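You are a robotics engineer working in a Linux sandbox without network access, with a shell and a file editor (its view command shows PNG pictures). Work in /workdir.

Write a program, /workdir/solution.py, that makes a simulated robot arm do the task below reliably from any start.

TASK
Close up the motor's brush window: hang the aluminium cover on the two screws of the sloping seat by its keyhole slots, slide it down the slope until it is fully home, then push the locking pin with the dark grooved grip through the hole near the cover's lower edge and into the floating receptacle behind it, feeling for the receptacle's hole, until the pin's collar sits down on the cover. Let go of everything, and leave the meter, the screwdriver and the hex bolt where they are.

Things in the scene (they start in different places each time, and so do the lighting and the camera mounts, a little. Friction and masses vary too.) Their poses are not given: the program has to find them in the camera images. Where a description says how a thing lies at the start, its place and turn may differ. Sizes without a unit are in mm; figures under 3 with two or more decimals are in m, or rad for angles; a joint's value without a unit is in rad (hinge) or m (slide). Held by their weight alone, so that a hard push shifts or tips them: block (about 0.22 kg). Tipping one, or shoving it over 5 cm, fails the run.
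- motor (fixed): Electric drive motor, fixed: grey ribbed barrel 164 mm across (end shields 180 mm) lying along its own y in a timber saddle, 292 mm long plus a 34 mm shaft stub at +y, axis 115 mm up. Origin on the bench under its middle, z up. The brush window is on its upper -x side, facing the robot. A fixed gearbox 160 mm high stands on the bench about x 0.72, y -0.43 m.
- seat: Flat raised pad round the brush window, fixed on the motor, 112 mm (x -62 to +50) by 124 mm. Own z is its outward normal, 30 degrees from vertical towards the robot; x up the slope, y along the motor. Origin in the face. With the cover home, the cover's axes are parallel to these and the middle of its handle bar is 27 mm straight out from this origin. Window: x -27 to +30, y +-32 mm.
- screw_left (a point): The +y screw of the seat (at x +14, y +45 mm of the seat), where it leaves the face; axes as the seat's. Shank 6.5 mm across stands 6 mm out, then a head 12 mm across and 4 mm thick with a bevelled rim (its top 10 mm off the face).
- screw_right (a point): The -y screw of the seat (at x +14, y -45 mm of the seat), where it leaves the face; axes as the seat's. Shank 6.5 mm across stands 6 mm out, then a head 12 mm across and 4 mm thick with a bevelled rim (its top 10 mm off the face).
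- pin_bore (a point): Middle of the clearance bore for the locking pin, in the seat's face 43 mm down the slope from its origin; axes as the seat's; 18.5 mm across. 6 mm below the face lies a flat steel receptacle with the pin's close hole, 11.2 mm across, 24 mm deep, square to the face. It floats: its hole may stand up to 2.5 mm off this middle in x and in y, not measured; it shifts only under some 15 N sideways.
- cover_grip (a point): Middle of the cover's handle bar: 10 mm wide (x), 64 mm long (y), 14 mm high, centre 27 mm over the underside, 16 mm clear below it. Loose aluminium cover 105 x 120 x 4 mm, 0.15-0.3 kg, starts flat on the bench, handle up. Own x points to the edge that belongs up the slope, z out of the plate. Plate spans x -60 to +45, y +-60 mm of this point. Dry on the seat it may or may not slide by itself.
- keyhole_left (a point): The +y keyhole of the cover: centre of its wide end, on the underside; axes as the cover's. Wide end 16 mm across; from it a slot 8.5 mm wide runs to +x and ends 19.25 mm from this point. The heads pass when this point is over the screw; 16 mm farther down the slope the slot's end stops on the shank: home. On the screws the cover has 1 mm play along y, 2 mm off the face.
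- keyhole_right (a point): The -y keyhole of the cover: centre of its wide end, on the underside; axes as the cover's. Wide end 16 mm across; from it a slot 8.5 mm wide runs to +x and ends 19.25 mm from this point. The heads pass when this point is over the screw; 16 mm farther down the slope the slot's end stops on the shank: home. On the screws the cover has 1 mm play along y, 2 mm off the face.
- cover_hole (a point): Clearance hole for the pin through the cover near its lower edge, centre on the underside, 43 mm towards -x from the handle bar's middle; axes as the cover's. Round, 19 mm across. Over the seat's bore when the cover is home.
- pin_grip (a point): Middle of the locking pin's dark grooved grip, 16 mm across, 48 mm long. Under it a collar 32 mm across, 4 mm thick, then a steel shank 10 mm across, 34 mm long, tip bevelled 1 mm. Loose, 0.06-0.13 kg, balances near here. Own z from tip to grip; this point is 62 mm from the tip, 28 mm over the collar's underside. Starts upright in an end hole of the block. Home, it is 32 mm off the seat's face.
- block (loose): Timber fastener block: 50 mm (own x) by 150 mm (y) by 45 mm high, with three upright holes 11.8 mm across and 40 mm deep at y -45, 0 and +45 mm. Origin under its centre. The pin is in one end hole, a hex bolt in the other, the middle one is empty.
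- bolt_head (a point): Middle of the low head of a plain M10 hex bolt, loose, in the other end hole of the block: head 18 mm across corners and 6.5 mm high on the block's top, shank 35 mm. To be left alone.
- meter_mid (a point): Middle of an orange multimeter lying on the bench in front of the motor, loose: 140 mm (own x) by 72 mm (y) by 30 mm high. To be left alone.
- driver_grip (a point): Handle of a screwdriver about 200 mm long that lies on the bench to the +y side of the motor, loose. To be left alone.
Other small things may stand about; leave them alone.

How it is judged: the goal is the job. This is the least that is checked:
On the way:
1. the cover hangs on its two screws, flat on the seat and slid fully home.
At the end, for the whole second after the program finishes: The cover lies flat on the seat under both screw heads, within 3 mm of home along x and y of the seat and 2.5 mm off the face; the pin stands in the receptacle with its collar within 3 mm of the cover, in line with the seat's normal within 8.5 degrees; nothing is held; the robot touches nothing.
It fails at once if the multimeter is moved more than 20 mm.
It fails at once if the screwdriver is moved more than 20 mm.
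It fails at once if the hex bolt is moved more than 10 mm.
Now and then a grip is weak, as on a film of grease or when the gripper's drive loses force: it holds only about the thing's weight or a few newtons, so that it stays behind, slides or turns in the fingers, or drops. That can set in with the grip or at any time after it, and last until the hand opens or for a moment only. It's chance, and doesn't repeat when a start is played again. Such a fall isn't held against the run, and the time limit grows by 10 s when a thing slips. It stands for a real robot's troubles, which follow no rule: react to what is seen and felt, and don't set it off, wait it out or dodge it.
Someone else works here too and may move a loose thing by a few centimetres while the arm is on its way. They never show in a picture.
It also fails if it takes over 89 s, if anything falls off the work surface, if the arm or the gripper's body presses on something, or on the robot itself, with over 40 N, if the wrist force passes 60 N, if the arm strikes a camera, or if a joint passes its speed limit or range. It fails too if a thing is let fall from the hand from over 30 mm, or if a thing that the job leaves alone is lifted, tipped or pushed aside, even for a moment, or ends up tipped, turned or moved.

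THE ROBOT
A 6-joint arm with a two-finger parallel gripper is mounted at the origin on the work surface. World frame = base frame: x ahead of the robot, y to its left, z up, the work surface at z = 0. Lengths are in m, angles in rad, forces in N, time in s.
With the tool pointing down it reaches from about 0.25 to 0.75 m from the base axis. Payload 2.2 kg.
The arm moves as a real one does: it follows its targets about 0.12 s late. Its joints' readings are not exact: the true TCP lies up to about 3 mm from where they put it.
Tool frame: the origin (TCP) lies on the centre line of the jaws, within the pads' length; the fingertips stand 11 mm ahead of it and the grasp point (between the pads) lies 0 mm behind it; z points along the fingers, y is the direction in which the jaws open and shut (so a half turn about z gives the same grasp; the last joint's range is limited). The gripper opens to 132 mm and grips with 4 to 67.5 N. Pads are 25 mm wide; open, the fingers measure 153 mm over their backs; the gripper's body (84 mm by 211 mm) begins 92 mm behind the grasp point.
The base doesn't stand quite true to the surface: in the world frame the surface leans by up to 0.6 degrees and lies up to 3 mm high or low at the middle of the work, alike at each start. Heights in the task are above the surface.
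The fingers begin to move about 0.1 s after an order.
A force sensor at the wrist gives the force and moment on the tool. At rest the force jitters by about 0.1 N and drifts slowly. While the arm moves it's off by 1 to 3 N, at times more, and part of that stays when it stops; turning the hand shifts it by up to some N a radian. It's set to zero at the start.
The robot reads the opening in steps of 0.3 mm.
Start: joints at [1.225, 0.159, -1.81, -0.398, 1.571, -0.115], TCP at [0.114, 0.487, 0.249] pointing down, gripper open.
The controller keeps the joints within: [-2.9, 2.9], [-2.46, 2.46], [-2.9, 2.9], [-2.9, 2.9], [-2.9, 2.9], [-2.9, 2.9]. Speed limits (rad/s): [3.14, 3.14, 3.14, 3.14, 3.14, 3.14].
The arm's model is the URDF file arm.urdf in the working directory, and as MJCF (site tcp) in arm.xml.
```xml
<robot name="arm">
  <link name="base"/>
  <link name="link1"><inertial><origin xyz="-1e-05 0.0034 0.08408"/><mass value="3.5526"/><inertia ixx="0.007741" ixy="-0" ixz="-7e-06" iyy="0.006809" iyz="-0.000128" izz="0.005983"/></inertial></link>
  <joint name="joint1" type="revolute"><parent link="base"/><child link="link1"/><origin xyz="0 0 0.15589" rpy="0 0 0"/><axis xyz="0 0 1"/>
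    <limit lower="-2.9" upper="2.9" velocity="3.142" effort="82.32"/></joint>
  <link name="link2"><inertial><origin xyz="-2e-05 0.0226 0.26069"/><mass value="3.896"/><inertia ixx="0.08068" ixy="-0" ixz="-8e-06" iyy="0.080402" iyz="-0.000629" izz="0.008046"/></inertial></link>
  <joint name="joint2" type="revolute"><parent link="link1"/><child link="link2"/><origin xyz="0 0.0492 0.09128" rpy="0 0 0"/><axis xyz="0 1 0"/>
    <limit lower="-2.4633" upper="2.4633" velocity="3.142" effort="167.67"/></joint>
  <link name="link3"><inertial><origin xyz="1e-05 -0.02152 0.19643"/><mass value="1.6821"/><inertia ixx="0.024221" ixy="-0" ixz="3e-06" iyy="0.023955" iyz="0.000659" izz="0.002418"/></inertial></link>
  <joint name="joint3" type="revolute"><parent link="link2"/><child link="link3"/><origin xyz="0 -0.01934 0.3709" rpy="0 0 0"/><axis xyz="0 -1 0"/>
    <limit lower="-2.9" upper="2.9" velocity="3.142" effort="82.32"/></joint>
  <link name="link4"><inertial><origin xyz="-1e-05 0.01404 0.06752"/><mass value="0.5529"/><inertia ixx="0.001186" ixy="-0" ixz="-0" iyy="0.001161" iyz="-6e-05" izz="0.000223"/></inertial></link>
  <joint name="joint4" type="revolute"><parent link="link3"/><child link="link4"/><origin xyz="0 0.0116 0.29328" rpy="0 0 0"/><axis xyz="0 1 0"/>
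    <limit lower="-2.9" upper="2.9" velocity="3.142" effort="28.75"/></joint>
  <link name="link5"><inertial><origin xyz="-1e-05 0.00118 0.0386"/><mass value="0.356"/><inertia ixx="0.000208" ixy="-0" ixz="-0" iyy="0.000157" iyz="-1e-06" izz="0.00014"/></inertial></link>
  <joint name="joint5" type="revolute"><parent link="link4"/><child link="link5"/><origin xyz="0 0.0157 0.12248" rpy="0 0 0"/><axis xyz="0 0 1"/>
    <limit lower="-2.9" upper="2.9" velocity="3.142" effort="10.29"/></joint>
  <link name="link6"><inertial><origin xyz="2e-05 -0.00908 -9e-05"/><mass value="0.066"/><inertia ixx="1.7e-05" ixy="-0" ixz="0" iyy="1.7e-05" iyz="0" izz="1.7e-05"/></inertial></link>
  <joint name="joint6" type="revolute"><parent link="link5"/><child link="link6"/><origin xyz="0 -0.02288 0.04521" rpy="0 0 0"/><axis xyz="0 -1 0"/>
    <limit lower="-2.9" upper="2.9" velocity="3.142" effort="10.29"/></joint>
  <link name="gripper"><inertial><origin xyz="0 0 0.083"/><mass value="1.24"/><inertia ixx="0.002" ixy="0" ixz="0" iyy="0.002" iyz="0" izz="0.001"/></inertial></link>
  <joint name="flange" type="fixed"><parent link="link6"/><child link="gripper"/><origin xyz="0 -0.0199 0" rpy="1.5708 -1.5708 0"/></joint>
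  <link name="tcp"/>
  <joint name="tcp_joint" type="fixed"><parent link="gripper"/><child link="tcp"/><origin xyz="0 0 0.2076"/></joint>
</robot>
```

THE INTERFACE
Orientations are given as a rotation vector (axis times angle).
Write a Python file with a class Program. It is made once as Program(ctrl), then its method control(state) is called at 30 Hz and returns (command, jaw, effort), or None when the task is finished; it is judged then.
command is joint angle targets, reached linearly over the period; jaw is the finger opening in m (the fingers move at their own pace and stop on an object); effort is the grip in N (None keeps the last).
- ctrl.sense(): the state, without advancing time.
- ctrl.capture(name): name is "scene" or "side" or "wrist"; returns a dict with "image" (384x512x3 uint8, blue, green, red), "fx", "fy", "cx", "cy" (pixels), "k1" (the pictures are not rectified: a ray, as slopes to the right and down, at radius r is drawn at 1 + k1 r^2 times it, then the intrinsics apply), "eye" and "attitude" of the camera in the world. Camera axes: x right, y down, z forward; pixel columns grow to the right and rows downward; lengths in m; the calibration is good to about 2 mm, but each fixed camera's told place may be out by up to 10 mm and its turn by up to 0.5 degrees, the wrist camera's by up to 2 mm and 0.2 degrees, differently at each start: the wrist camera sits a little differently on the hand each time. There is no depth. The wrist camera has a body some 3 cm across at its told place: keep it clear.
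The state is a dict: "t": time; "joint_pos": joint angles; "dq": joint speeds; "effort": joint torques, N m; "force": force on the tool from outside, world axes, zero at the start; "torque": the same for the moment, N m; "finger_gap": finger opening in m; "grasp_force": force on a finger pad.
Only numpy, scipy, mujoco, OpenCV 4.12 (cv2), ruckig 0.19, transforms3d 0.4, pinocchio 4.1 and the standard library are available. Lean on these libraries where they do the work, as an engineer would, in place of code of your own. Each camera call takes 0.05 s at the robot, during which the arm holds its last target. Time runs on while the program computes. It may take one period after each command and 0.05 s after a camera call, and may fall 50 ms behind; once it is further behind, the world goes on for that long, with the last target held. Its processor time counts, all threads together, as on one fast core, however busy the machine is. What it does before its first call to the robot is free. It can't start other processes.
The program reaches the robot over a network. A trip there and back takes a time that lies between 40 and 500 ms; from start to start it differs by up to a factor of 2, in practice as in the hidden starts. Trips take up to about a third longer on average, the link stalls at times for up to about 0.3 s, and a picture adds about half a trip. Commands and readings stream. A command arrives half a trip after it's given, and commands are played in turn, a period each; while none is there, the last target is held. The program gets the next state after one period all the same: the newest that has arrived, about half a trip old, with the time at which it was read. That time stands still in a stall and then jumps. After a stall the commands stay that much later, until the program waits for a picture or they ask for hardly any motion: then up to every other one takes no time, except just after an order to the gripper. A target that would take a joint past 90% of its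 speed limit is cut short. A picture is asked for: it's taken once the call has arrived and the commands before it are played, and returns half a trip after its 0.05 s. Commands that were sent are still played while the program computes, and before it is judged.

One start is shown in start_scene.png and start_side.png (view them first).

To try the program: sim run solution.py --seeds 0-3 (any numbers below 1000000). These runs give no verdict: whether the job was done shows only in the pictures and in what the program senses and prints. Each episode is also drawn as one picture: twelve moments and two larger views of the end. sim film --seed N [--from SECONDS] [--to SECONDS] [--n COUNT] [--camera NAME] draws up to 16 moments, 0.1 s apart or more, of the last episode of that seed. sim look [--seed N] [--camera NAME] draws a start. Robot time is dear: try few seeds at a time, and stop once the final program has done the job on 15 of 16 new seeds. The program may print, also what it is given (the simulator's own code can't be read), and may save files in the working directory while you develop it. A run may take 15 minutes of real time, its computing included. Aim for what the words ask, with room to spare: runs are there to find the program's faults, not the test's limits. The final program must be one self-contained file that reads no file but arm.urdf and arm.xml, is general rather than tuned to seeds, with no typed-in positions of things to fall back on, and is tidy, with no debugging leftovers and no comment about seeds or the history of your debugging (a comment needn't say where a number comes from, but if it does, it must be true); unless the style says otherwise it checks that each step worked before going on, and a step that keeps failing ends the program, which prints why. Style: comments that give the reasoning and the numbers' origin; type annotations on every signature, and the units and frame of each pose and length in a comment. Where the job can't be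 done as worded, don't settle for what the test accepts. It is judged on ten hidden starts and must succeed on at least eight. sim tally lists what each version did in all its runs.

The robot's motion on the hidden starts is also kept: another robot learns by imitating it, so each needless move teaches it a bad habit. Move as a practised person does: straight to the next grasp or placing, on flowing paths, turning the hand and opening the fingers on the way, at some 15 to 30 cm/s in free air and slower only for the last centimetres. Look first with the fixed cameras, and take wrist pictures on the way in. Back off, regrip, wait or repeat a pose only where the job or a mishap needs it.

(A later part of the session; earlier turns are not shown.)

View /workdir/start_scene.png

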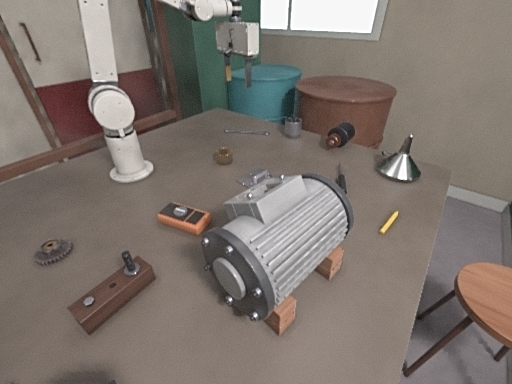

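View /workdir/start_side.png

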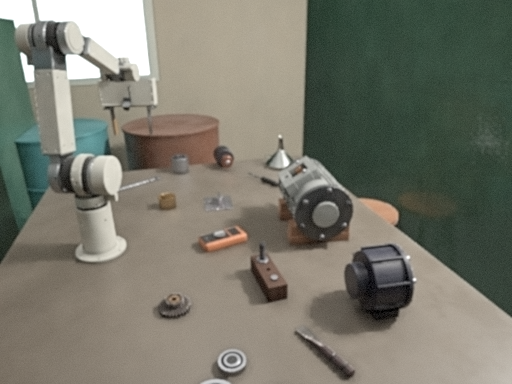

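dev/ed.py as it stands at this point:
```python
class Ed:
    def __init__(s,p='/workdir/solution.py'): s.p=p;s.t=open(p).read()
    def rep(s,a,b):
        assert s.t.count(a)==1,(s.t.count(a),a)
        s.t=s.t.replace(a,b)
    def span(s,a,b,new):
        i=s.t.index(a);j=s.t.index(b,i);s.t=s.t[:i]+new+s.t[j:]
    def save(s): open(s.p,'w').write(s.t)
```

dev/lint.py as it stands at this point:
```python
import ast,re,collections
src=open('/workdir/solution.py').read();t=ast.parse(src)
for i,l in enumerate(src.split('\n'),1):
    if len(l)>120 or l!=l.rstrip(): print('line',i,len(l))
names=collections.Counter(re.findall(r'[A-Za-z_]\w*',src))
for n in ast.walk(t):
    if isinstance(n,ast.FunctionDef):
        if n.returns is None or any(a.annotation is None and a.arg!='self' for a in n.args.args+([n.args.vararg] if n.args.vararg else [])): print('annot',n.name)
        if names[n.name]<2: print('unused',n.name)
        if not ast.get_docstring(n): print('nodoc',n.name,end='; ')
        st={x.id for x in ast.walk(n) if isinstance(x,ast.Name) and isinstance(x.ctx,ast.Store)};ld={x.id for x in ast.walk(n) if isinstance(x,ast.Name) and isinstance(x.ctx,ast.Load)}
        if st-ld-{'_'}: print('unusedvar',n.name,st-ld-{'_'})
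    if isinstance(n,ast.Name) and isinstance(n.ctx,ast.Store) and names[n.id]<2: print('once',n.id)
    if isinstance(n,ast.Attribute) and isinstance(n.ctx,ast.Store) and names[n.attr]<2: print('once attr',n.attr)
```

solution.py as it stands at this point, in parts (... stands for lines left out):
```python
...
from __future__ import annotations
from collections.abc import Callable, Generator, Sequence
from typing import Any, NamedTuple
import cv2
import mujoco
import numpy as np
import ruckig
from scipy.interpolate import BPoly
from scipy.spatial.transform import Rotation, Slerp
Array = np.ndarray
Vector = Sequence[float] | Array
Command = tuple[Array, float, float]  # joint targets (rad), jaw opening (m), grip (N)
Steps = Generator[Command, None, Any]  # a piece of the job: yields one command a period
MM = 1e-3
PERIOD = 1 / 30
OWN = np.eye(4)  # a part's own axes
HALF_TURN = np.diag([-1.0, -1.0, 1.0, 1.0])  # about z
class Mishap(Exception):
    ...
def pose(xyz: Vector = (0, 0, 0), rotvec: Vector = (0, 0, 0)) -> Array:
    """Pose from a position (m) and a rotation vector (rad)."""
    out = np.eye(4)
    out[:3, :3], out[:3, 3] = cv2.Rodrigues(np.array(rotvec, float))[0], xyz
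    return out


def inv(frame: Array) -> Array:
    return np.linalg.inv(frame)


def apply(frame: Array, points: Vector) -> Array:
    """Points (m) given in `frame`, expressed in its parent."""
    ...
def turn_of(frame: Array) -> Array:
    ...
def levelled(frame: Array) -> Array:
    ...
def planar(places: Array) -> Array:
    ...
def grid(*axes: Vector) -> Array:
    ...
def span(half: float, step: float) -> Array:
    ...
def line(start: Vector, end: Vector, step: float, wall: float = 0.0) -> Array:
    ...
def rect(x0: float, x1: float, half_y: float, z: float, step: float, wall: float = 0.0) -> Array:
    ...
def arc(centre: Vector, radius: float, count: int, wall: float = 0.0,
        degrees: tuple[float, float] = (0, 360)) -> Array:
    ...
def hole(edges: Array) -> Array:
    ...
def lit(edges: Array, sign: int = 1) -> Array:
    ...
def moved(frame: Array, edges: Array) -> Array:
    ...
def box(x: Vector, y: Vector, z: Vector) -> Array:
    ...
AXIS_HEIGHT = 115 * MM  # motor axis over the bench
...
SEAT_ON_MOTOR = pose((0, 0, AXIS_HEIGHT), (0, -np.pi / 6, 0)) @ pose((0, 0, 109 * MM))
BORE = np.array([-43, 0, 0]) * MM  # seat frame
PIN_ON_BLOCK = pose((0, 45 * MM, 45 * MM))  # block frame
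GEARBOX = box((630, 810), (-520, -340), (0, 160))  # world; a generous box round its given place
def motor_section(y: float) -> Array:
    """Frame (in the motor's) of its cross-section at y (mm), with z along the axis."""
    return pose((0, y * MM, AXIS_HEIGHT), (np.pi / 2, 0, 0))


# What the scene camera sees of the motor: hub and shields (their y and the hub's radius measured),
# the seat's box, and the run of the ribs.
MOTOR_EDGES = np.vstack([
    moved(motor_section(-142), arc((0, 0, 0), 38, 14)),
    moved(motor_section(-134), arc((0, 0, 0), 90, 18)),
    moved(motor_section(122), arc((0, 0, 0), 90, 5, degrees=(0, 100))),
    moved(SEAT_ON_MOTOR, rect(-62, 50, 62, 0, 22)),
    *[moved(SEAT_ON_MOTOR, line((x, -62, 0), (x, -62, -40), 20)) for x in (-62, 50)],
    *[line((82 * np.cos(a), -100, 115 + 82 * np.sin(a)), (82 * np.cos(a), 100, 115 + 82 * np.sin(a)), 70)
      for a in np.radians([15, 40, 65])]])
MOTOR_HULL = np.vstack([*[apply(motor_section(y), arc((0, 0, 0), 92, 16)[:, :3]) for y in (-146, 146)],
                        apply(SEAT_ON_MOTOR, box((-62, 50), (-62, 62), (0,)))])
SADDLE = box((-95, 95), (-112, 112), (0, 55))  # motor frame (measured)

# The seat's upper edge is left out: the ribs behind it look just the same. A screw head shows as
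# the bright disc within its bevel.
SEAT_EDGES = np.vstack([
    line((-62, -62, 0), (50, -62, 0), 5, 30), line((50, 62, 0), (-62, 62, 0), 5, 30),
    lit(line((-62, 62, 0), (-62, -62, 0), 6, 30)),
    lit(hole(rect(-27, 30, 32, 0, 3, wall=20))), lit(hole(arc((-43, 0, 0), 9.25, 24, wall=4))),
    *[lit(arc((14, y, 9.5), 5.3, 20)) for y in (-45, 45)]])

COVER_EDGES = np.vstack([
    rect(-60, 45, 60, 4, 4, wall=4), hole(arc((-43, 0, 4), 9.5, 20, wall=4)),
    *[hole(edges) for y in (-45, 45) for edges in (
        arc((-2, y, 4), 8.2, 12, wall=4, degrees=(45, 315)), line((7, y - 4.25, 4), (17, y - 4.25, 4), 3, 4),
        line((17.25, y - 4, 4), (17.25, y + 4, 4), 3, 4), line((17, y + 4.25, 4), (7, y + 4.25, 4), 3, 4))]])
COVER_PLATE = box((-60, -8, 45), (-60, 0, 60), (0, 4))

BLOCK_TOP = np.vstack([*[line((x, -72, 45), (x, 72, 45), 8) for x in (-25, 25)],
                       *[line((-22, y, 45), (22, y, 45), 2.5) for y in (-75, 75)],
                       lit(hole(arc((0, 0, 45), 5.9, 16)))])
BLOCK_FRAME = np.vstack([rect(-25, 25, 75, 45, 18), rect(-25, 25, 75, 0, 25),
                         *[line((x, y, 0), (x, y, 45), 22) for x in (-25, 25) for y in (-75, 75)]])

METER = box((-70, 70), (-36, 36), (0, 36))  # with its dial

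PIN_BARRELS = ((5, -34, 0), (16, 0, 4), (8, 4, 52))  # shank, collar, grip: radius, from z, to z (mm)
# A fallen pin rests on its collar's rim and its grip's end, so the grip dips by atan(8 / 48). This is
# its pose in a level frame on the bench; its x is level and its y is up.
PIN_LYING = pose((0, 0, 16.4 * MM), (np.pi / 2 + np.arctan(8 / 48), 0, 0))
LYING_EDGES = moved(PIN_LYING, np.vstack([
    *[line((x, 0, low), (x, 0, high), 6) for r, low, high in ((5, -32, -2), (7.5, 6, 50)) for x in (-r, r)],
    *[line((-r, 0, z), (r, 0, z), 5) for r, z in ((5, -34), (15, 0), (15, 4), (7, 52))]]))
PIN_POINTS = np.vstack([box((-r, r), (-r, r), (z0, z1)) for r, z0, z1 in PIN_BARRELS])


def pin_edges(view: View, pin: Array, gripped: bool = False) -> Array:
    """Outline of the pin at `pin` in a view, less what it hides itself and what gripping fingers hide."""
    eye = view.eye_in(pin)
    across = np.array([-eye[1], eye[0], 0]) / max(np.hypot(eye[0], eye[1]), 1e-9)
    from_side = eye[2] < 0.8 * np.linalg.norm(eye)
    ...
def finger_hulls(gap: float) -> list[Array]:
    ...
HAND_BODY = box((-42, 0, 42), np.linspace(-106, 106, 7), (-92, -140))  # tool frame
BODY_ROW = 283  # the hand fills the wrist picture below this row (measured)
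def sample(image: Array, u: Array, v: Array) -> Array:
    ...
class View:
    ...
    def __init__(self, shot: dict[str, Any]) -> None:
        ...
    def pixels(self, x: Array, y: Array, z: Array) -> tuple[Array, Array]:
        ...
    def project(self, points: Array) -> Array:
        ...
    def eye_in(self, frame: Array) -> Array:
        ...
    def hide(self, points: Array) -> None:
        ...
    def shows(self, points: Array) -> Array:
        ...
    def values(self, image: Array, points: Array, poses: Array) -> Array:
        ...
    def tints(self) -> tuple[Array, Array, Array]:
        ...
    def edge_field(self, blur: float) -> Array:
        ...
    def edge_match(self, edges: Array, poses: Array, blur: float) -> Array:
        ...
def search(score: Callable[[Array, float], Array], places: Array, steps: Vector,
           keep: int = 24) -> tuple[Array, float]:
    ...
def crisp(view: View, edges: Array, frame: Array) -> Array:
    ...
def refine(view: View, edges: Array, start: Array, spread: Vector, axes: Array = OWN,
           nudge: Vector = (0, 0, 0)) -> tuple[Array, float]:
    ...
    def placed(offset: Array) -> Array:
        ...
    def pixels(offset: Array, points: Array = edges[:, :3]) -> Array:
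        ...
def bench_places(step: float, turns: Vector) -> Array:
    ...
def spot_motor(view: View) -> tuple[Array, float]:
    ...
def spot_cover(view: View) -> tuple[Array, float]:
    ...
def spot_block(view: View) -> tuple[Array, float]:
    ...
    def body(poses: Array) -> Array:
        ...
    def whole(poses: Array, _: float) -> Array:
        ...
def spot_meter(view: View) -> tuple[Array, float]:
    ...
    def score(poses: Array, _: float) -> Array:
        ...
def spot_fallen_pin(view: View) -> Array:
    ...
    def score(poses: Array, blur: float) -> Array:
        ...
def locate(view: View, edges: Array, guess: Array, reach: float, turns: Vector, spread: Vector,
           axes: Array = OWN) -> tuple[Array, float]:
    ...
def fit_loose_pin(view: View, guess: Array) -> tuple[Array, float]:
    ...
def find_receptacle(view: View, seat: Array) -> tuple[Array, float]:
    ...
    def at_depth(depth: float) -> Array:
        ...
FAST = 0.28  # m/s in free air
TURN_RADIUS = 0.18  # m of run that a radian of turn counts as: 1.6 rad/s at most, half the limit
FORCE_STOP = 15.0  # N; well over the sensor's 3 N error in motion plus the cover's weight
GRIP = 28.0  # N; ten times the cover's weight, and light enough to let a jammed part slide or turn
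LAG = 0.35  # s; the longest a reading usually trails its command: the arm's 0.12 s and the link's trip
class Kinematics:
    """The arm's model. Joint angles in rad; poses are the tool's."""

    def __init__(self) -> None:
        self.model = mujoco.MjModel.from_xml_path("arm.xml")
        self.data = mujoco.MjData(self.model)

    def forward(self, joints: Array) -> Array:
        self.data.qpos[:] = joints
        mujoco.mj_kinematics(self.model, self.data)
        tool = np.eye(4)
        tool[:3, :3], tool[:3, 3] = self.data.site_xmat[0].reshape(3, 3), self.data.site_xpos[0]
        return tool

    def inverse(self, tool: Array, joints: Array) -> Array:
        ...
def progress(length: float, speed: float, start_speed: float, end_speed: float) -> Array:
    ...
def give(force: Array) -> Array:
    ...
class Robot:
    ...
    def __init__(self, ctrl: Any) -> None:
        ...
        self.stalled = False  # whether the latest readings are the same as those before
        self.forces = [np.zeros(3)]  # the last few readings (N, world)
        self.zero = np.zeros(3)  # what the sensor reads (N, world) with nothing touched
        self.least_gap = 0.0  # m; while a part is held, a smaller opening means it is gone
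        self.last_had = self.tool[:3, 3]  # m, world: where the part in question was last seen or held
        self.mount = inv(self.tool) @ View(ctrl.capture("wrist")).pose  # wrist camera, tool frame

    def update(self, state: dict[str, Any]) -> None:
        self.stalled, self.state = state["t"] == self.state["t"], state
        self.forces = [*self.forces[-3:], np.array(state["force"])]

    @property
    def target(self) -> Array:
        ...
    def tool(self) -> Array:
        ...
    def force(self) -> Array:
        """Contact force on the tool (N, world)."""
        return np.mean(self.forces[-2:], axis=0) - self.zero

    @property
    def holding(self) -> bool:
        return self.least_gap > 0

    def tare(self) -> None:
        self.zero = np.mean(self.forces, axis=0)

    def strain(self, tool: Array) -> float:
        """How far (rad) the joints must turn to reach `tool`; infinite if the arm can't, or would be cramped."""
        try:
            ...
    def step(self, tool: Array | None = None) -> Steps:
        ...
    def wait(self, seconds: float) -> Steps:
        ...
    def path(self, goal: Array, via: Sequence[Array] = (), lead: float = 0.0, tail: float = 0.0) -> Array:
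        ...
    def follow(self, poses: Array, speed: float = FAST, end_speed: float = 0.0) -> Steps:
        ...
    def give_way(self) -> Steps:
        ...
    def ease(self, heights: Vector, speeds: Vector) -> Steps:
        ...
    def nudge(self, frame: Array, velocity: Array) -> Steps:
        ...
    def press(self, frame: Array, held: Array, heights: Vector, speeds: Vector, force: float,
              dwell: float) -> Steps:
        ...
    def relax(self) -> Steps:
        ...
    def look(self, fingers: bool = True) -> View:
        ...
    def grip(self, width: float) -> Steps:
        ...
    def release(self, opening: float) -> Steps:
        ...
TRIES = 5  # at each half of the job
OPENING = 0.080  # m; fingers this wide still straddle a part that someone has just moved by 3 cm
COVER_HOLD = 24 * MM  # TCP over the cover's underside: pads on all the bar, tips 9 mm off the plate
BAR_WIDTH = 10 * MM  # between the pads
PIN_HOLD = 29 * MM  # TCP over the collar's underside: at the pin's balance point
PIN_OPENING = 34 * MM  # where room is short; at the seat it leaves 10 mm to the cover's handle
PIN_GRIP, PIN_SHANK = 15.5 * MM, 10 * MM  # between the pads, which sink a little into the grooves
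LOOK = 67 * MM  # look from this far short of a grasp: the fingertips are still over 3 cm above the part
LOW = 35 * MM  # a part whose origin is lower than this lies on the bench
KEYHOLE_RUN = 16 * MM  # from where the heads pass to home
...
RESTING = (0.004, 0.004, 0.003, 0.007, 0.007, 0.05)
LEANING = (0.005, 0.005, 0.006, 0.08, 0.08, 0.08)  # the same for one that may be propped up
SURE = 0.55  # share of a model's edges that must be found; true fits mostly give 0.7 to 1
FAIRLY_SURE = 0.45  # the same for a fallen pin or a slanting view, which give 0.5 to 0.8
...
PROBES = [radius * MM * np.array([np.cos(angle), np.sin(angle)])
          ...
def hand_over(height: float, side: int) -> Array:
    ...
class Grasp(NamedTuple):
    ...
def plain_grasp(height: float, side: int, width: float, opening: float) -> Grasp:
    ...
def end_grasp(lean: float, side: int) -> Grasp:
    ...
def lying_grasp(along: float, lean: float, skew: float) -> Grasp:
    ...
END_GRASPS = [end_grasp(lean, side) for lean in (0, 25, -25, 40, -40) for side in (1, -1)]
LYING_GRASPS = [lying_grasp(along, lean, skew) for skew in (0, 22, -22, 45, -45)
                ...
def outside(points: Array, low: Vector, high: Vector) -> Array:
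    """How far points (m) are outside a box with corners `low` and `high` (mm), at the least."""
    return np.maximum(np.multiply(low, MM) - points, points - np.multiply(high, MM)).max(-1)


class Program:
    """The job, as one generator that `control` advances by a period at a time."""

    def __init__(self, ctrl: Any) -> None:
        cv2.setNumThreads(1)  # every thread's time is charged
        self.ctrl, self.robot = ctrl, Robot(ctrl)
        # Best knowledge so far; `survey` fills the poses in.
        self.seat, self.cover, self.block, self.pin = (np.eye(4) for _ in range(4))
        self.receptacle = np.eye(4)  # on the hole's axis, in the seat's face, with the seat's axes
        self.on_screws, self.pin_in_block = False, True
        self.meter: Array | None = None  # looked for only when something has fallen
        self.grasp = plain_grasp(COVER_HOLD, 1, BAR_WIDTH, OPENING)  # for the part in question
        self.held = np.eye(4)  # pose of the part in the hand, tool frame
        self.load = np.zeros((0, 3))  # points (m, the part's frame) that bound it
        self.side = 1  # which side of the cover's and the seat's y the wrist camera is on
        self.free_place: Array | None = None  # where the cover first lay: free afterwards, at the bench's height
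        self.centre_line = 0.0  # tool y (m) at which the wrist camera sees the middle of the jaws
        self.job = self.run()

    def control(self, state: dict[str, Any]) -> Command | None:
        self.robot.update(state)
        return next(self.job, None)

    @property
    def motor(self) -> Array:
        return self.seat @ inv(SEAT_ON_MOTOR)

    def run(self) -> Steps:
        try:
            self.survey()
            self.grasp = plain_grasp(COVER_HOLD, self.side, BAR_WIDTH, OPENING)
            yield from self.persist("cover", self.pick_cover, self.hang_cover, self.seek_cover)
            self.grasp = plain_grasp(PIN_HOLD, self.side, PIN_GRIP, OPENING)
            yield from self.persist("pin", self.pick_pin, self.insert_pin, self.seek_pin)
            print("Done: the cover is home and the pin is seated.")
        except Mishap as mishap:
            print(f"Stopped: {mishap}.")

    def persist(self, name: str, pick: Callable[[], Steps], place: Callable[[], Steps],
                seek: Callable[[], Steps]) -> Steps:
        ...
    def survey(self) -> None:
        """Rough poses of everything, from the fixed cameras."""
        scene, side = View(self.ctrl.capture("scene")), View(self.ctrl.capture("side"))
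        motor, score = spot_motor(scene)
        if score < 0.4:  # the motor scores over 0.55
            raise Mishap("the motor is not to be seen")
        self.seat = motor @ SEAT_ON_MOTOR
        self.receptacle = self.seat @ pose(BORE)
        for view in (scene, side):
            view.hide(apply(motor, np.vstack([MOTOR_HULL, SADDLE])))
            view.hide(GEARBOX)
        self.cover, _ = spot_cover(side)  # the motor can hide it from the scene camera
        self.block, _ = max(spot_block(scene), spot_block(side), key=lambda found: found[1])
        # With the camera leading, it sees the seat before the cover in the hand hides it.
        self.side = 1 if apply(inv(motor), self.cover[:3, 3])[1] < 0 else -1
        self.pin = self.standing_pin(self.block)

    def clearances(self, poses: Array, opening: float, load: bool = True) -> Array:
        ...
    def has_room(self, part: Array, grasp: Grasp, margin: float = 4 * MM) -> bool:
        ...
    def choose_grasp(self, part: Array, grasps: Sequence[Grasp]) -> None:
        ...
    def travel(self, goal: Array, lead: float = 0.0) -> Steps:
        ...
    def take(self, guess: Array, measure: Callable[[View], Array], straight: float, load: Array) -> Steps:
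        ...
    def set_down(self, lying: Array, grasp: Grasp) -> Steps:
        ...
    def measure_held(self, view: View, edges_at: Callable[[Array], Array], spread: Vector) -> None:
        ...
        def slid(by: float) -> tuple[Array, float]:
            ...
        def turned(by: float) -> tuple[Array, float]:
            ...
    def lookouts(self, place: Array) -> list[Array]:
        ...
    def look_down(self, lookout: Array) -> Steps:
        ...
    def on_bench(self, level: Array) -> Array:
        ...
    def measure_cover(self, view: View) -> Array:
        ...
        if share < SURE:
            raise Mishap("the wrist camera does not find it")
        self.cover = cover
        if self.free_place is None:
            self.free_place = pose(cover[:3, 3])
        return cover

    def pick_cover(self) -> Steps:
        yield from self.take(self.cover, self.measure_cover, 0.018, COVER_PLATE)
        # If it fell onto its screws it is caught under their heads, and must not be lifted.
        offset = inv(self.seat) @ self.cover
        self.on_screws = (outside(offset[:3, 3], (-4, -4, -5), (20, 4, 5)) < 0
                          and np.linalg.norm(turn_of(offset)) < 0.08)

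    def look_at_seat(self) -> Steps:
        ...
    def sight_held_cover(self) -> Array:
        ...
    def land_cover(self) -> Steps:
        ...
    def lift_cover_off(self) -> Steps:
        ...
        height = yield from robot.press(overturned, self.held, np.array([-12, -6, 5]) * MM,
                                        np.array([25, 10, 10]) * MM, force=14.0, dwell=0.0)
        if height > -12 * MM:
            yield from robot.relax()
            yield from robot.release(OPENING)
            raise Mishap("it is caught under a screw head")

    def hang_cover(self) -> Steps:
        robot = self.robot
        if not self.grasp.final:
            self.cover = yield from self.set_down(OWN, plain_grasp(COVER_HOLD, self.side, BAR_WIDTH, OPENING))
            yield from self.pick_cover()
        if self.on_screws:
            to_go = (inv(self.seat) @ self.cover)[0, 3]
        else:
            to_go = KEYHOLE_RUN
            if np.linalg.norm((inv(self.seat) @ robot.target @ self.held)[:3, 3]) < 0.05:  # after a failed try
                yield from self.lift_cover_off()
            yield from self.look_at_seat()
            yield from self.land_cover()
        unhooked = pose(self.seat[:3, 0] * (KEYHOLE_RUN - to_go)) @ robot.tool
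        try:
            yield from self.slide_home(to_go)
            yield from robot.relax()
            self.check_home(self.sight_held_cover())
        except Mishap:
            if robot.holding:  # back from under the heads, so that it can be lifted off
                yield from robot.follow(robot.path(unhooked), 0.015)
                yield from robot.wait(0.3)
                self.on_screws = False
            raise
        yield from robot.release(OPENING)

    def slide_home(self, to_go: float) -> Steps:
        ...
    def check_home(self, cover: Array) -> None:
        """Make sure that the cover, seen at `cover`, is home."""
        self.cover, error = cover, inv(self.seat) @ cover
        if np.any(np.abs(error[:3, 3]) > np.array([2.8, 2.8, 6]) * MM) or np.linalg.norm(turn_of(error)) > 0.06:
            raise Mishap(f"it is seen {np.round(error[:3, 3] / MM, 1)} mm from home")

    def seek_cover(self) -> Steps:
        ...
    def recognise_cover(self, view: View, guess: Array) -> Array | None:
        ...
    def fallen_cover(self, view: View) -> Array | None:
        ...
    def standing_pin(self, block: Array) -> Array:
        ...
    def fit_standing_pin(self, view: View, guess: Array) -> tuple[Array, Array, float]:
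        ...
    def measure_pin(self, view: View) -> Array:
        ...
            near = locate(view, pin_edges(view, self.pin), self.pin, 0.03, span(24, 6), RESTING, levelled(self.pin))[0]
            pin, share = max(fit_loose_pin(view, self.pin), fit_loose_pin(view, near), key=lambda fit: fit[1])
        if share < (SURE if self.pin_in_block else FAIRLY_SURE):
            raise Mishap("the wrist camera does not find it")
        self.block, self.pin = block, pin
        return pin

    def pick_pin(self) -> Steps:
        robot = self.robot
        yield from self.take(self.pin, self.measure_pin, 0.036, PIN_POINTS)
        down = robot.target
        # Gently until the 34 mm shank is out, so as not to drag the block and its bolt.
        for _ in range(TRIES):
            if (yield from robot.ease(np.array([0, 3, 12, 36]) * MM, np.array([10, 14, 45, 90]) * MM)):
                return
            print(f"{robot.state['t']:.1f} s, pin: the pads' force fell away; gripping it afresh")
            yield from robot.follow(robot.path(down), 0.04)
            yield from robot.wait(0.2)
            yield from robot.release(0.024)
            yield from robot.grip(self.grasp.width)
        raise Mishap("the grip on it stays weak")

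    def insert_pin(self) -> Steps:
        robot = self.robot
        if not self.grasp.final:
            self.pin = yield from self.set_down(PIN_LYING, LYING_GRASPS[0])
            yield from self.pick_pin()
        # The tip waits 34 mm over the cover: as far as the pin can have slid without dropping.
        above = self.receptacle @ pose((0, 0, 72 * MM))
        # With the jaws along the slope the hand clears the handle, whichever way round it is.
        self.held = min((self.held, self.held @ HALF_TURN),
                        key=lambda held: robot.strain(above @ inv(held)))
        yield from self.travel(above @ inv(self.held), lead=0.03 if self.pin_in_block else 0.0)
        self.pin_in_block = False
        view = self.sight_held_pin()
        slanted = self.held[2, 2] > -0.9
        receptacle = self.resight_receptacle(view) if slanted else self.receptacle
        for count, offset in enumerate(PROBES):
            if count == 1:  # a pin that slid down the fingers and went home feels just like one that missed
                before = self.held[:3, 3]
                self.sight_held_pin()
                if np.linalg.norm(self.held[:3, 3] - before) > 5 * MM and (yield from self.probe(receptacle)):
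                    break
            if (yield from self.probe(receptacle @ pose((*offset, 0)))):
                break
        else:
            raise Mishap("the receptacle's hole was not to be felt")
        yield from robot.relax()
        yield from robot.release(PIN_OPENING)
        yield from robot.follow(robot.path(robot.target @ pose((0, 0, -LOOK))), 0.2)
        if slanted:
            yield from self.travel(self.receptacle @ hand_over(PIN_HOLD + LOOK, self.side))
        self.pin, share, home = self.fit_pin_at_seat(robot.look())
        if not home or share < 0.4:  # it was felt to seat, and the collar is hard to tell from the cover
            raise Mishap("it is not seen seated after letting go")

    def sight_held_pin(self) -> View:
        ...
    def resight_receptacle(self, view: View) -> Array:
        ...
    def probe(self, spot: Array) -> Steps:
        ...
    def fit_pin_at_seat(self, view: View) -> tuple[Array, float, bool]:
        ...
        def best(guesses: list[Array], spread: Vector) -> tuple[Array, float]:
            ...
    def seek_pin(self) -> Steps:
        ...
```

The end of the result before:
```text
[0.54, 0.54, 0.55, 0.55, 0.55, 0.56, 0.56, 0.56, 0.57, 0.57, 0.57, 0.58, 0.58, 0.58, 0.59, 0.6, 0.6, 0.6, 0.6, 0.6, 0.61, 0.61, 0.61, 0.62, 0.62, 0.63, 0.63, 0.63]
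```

```bash
cd /workdir/dev && cat > e13.py <<'E'
from ed import Ed
e=Ed()
e.rep("# the motor scores over 0.55","# the motor scores about 0.6")
e.rep('''        self.cover, error = cover, inv(self.seat) @ cover
        if np.any(np.abs(error[:3, 3]) > np.array([2.8, 2.8, 6]) * MM)''','''        self.cover, error = cover, inv(self.seat) @ cover
        # Tightest along the slope: the screws that stopped it leave it only 1 mm along y and 2 mm along z.
        if np.any(np.abs(error[:3, 3]) > np.array([2.8, 3.5, 6]) * MM)''')
def doc(sig,text,ind=8): e.rep(sig+"\n",sig+"\n"+" "*ind+'"""'+text+'"""\n')
doc("    def pick_cover(self) -> Steps:","Grip the cover by its bar.")
doc("    def hang_cover(self) -> Steps:","Hang the held cover on the screws, slide it home, check that, and let go.")
doc("    def pick_pin(self) -> Steps:","Grip the pin and draw it out along the fingers.")
doc("    def insert_pin(self) -> Steps:","Feel the held pin into the receptacle, let go, back away, and check that it stays seated.")
doc("    def run(self) -> Steps:","The whole job; prints how it ended.")
doc("    def control(self, state: dict[str, Any]) -> Command | None:","The next command, or None once the job has ended.")
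doc("    def motor(self) -> Array:","The motor's pose, as it follows from the seat's.")
doc("    def tare(self) -> None:","Take the present reading as no contact, for the sensor's error changes with every move.")
doc("    def update(self, state: dict[str, Any]) -> None:","Take in the period's readings.")
doc("    def forward(self, joints: Array) -> Array:","The tool's pose at `joints`.")
doc("def inv(frame: Array) -> Array:","The parent's pose in `frame`.",4)
e.rep('''        self.on_screws, self.pin_in_block = False, True
''','''        self.on_screws = False  # whether the cover was under the screw heads when it was gripped
        self.pin_in_block = True
''')
e.rep("METER = box((-70, 70), (-36, 36), (0, 36))  # with its dial","METER = box((-70, 70), (-36, 36), (0, 36))  # its own frame, origin on the bench; 6 mm allowed for the dial")
e.rep("COVER_PLATE = box((-60, -8, 45), (-60, 0, 60), (0, 4))","COVER_PLATE = box((-60, -8, 45), (-60, 0, 60), (0, 4))  # cover frame")
e.rep("for r, z0, z1 in PIN_BARRELS])\n","for r, z0, z1 in PIN_BARRELS])  # pin frame\n")
e.rep("        down = robot.target\n","        down = robot.target  # tool pose at the grasp\n")
e.rep("            yield from robot.wait(0.2)\n","            yield from robot.wait(0.2)  # the arm trails its target, and the pin must be down first\n")
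e.save()
E
python3 e13.py; python3 lint.py | grep -v "once attr"; cd ..; sim run solution.py --seeds 100-103
```

```text
seed 100: ran (26.83 s, 0.34 s of it while the program computed)
  peaks (forces smoothed over 0.04 s; joint_speed as a share of its limit): {'wrist_N': 18.96, 'joint_speed': 0.34}
  printed:
    16.3 s, pin: the pads' force fell away; gripping it afresh
    Done: the cover is home and the pin is seated.
seed 101: ran (27.99 s, 0.23 s of it while the program computed)
  peaks (forces smoothed over 0.04 s; joint_speed as a share of its limit): {'wrist_N': 20.5, 'joint_speed': 0.29}
  printed:
    Done: the cover is home and the pin is seated.
seed 102: ran (27.89 s, 0.47 s of it while the program computed)
  peaks (forces smoothed over 0.04 s; joint_speed as a share of its limit): {'wrist_N': 26.21, 'joint_speed': 0.32}; upsets: ['cover was moved 26 mm at 3.4 s']
  printed:
    Done: the cover is home and the pin is seated.
seed 103: ran (26.28 s, 0.24 s of it while the program computed)
  peaks (forces smoothed over 0.04 s; joint_speed as a share of its limit): {'wrist_N': 23.19, 'joint_speed': 0.36}; upsets: ['cover was moved 18 mm at 2.2 s']
  printed:
    Done: the cover is home and the pin is seated.
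seed 100 drawn, picture: /workdir/pics/film_73_100.png
seed 101 drawn, picture: /workdir/pics/film_73_101.png
seed 102 drawn, picture: /workdir/pics/film_73_102.png
seed 103 drawn, picture: /workdir/pics/film_73_103.png
4 run
```

View /workdir/pics/film_73_100.png

```bash
cd /workdir; sim run solution.py --seeds 104-107 | sed 's/(forces smoothed[^)]*)//' | grep -v "printed:"
```

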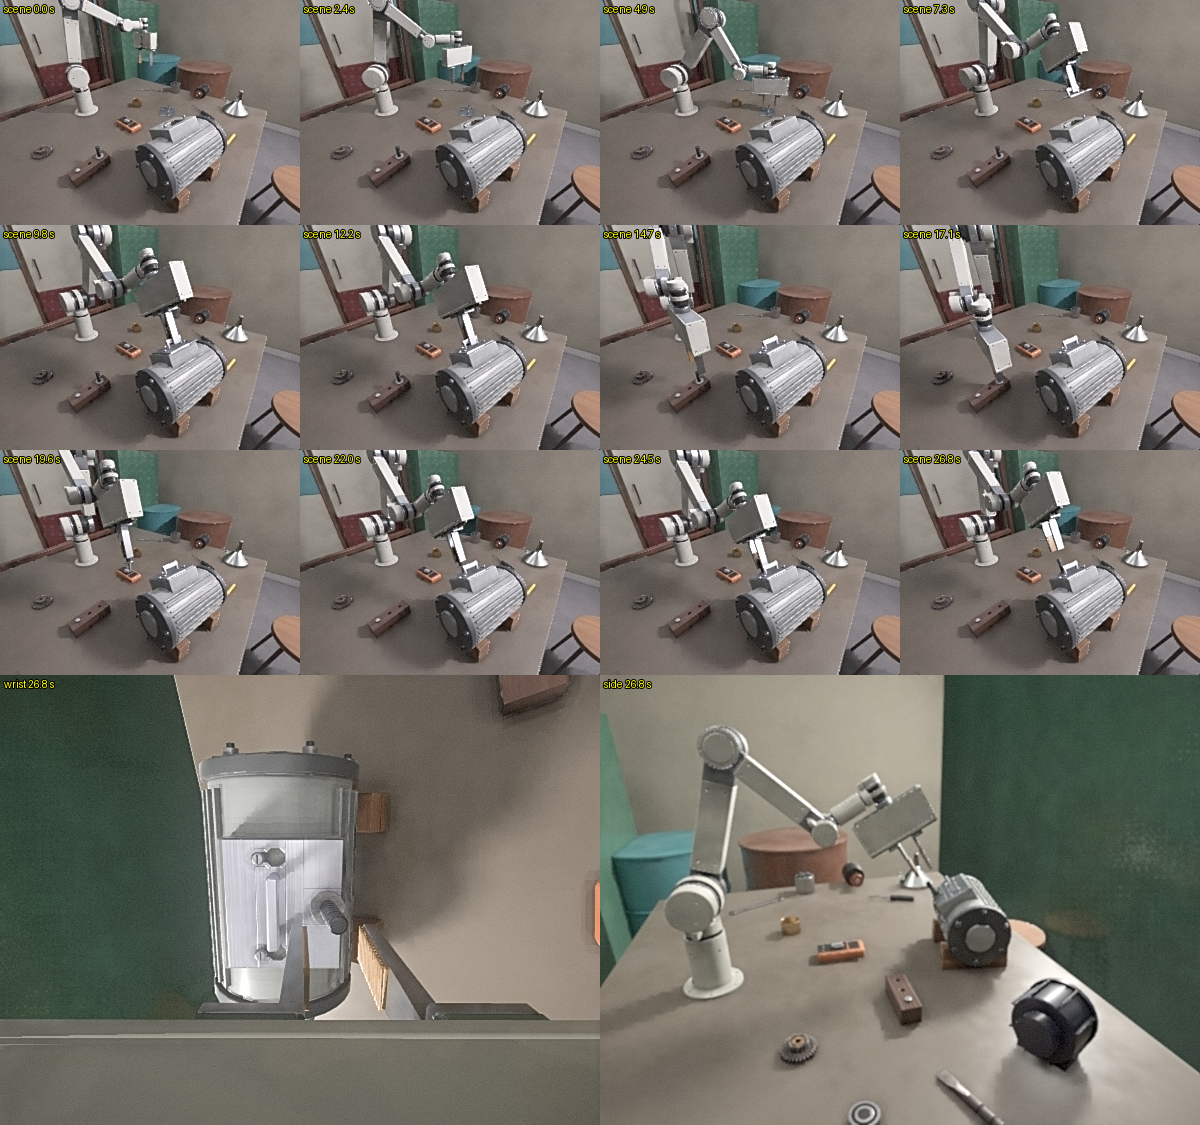

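```text
seed 104: ran (28.46 s, 0.26 s of it while the program computed)
  peaks : {'wrist_N': 24.67, 'joint_speed': 0.36}
    Done: the cover is home and the pin is seated.
seed 105: ran (27.62 s, 0.2 s of it while the program computed)
  peaks : {'wrist_N': 16.71, 'joint_speed': 0.33}; upsets: ['cover was moved 29 mm at 3.6 s']
    Done: the cover is home and the pin is seated.
seed 106: ran (26.86 s, 0.47 s of it while the program computed)
  peaks : {'wrist_N': 27.72, 'joint_speed': 0.35}
    Done: the cover is home and the pin is seated.
seed 107: ran (28.54 s, 0.34 s of it while the program computed)
  peaks : {'wrist_N': 24.89, 'joint_speed': 0.42}
    Done: the cover is home and the pin is seated.
seed 104 drawn, picture: /workdir/pics/film_77_104.png
seed 105 drawn, picture: /workdir/pics/film_77_105.png
seed 106 drawn, picture: /workdir/pics/film_77_106.png
seed 107 drawn, picture: /workdir/pics/film_77_107.png
4 run
```

```bash
cd /workdir; f(){ sim run solution.py --seeds $1 | sed 's/(forces smoothed[^)]*)//' | grep -v "printed:\|drawn"; }; f 108-111; f 112-115; sim tally | tail -3
python3 - <<'E'
import cv2,glob,numpy as np
ims=[]
for s in range(100,116):
    im=cv2.imread(sorted(glob.glob(f'pics/film_*_{s}.png'))[-1])[675:,:600]
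    c=cv2.resize(im[140:320,200:440],None,fx=1.7,fy=1.7,interpolation=cv2.INTER_CUBIC);cv2.putText(c,str(s),(4,20),0,.7,(0,255,255),2);ims.append(c)
cv2.imwrite('pics/ends.png',np.vstack([np.hstack(ims[i:i+4]) for i in range(0,16,4)]))
E
```

View /workdir/pics/ends.png

```text
seed 108: ran (27.85 s, 0.28 s of it while the program computed)
  peaks : {'wrist_N': 19.55, 'joint_speed': 0.39}; upsets: ['cover was moved 27 mm at 3.3 s']
    Done: the cover is home and the pin is seated.
seed 109: ran (27.73 s, 0.05 s of it while the program computed)
  peaks : {'wrist_N': 18.28, 'joint_speed': 0.35}
    16.5 s, pin: the pads' force fell away; gripping it afresh
    Done: the cover is home and the pin is seated.
seed 110: ran (31.44 s, 0.23 s of it while the program computed)
  peaks : {'wrist_N': 21.41, 'joint_speed': 0.36}
    6.0 s, cover: it slipped out of the fingers
    Done: the cover is home and the pin is seated.
seed 111: ran (27.97 s, 0.22 s of it while the program computed)
  peaks : {'wrist_N': 29.63, 'joint_speed': 0.31}
    Done: the cover is home and the pin is seated.
4 run
seed 112: ran (27.47 s, 0.09 s of it while the program computed)
  peaks : {'wrist_N': 25.25, 'joint_speed': 0.35}
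    Done: the cover is home and the pin is seated.
seed 113: ran (27.91 s, 0.14 s of it while the program computed)
  peaks : {'wrist_N': 21.36, 'joint_speed': 0.32}
    Done: the cover is home and the pin is seated.
seed 114: ran (28.22 s, 0.3 s of it while the program computed)
  peaks : {'wrist_N': 27.97, 'joint_speed': 0.37}
    Done: the cover is home and the pin is seated.
seed 115: ran (27.17 s, 0.33 s of it while the program computed)
  peaks : {'wrist_N': 20.07, 'joint_speed': 0.32}
    Done: the cover is home and the pin is seated.
4 run
version 15, dev_run.py: 1 runs, on seeds 35; peak wrist force 29 N, highest fall 2 mm, largest shift of a thing to be left alone 0 mm
version 16, dev_run.py: 1 runs, on seeds 36; peak wrist force 16 N, highest fall 0 mm, largest shift of a thing to be left alone 2 mm
version 17, solution.py as it stands: 16 runs, on seeds 100-115; peak wrist force 30 N, highest fall 0 mm, largest shift of a thing to be left alone 2 mm
```

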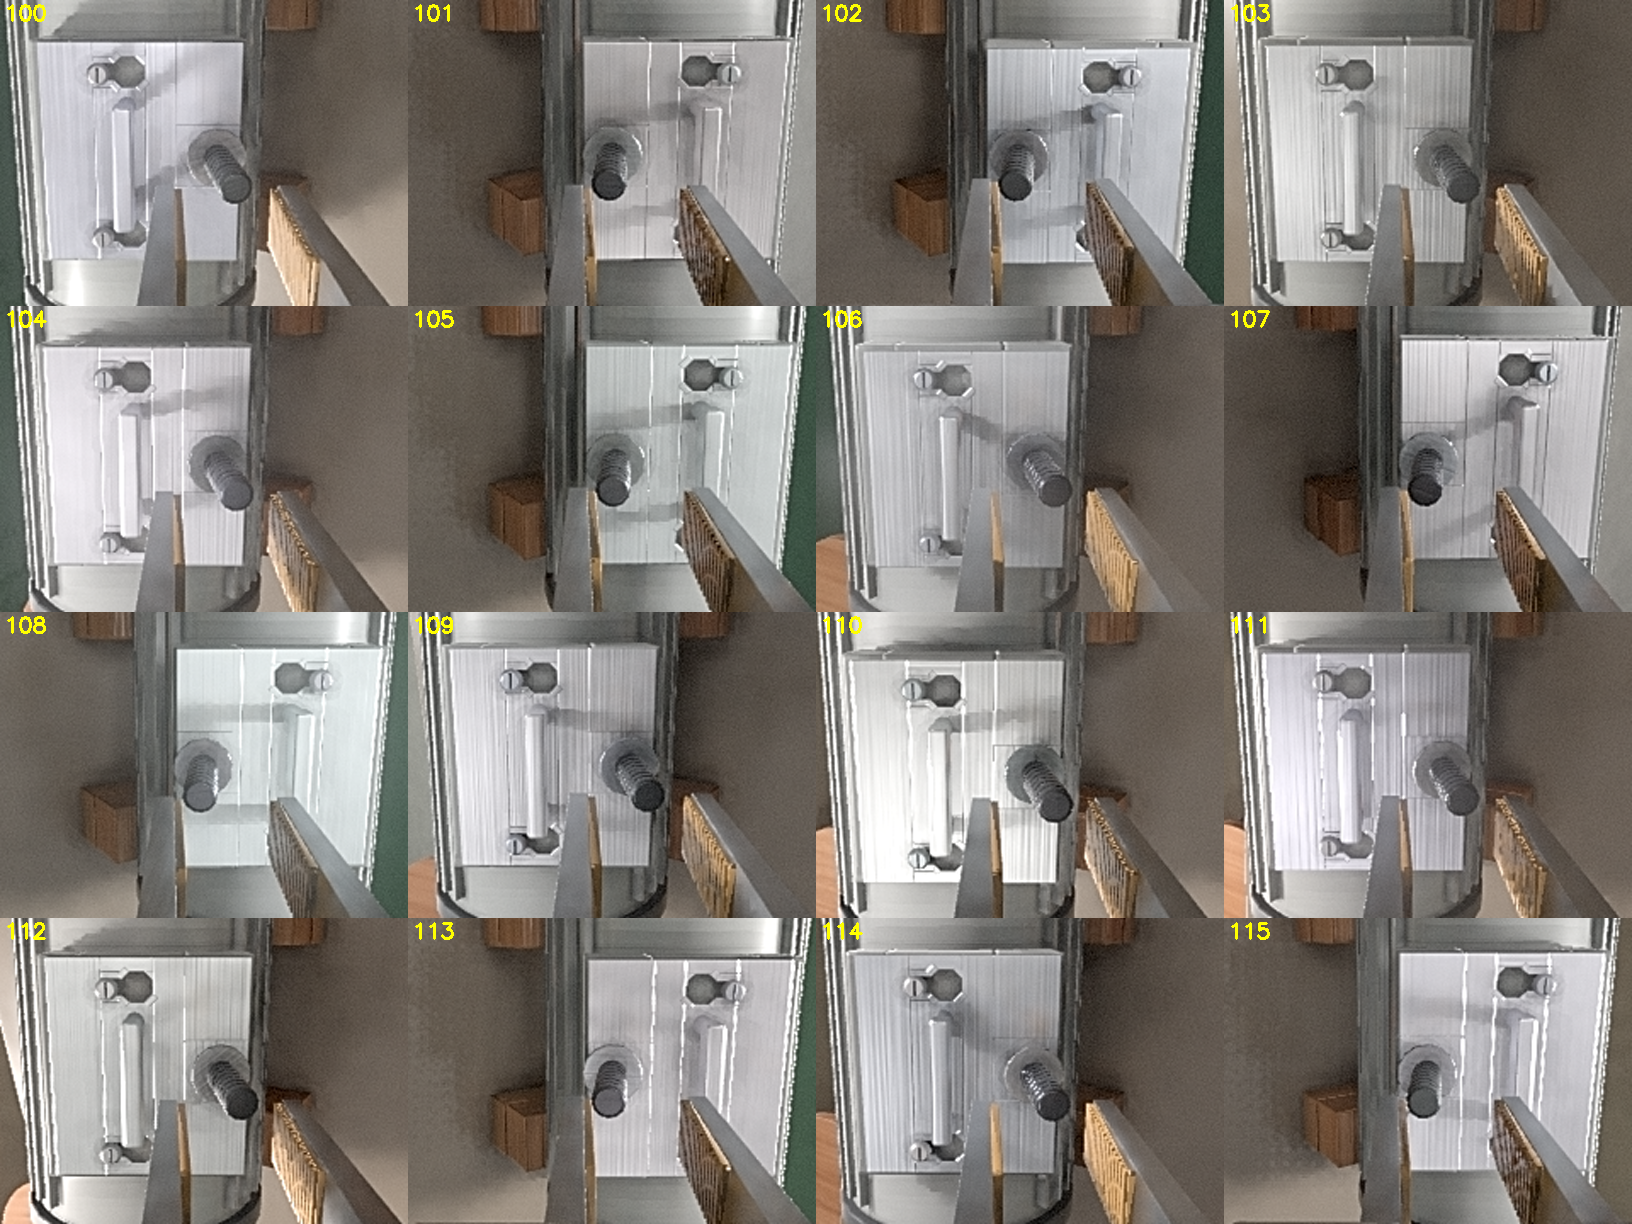

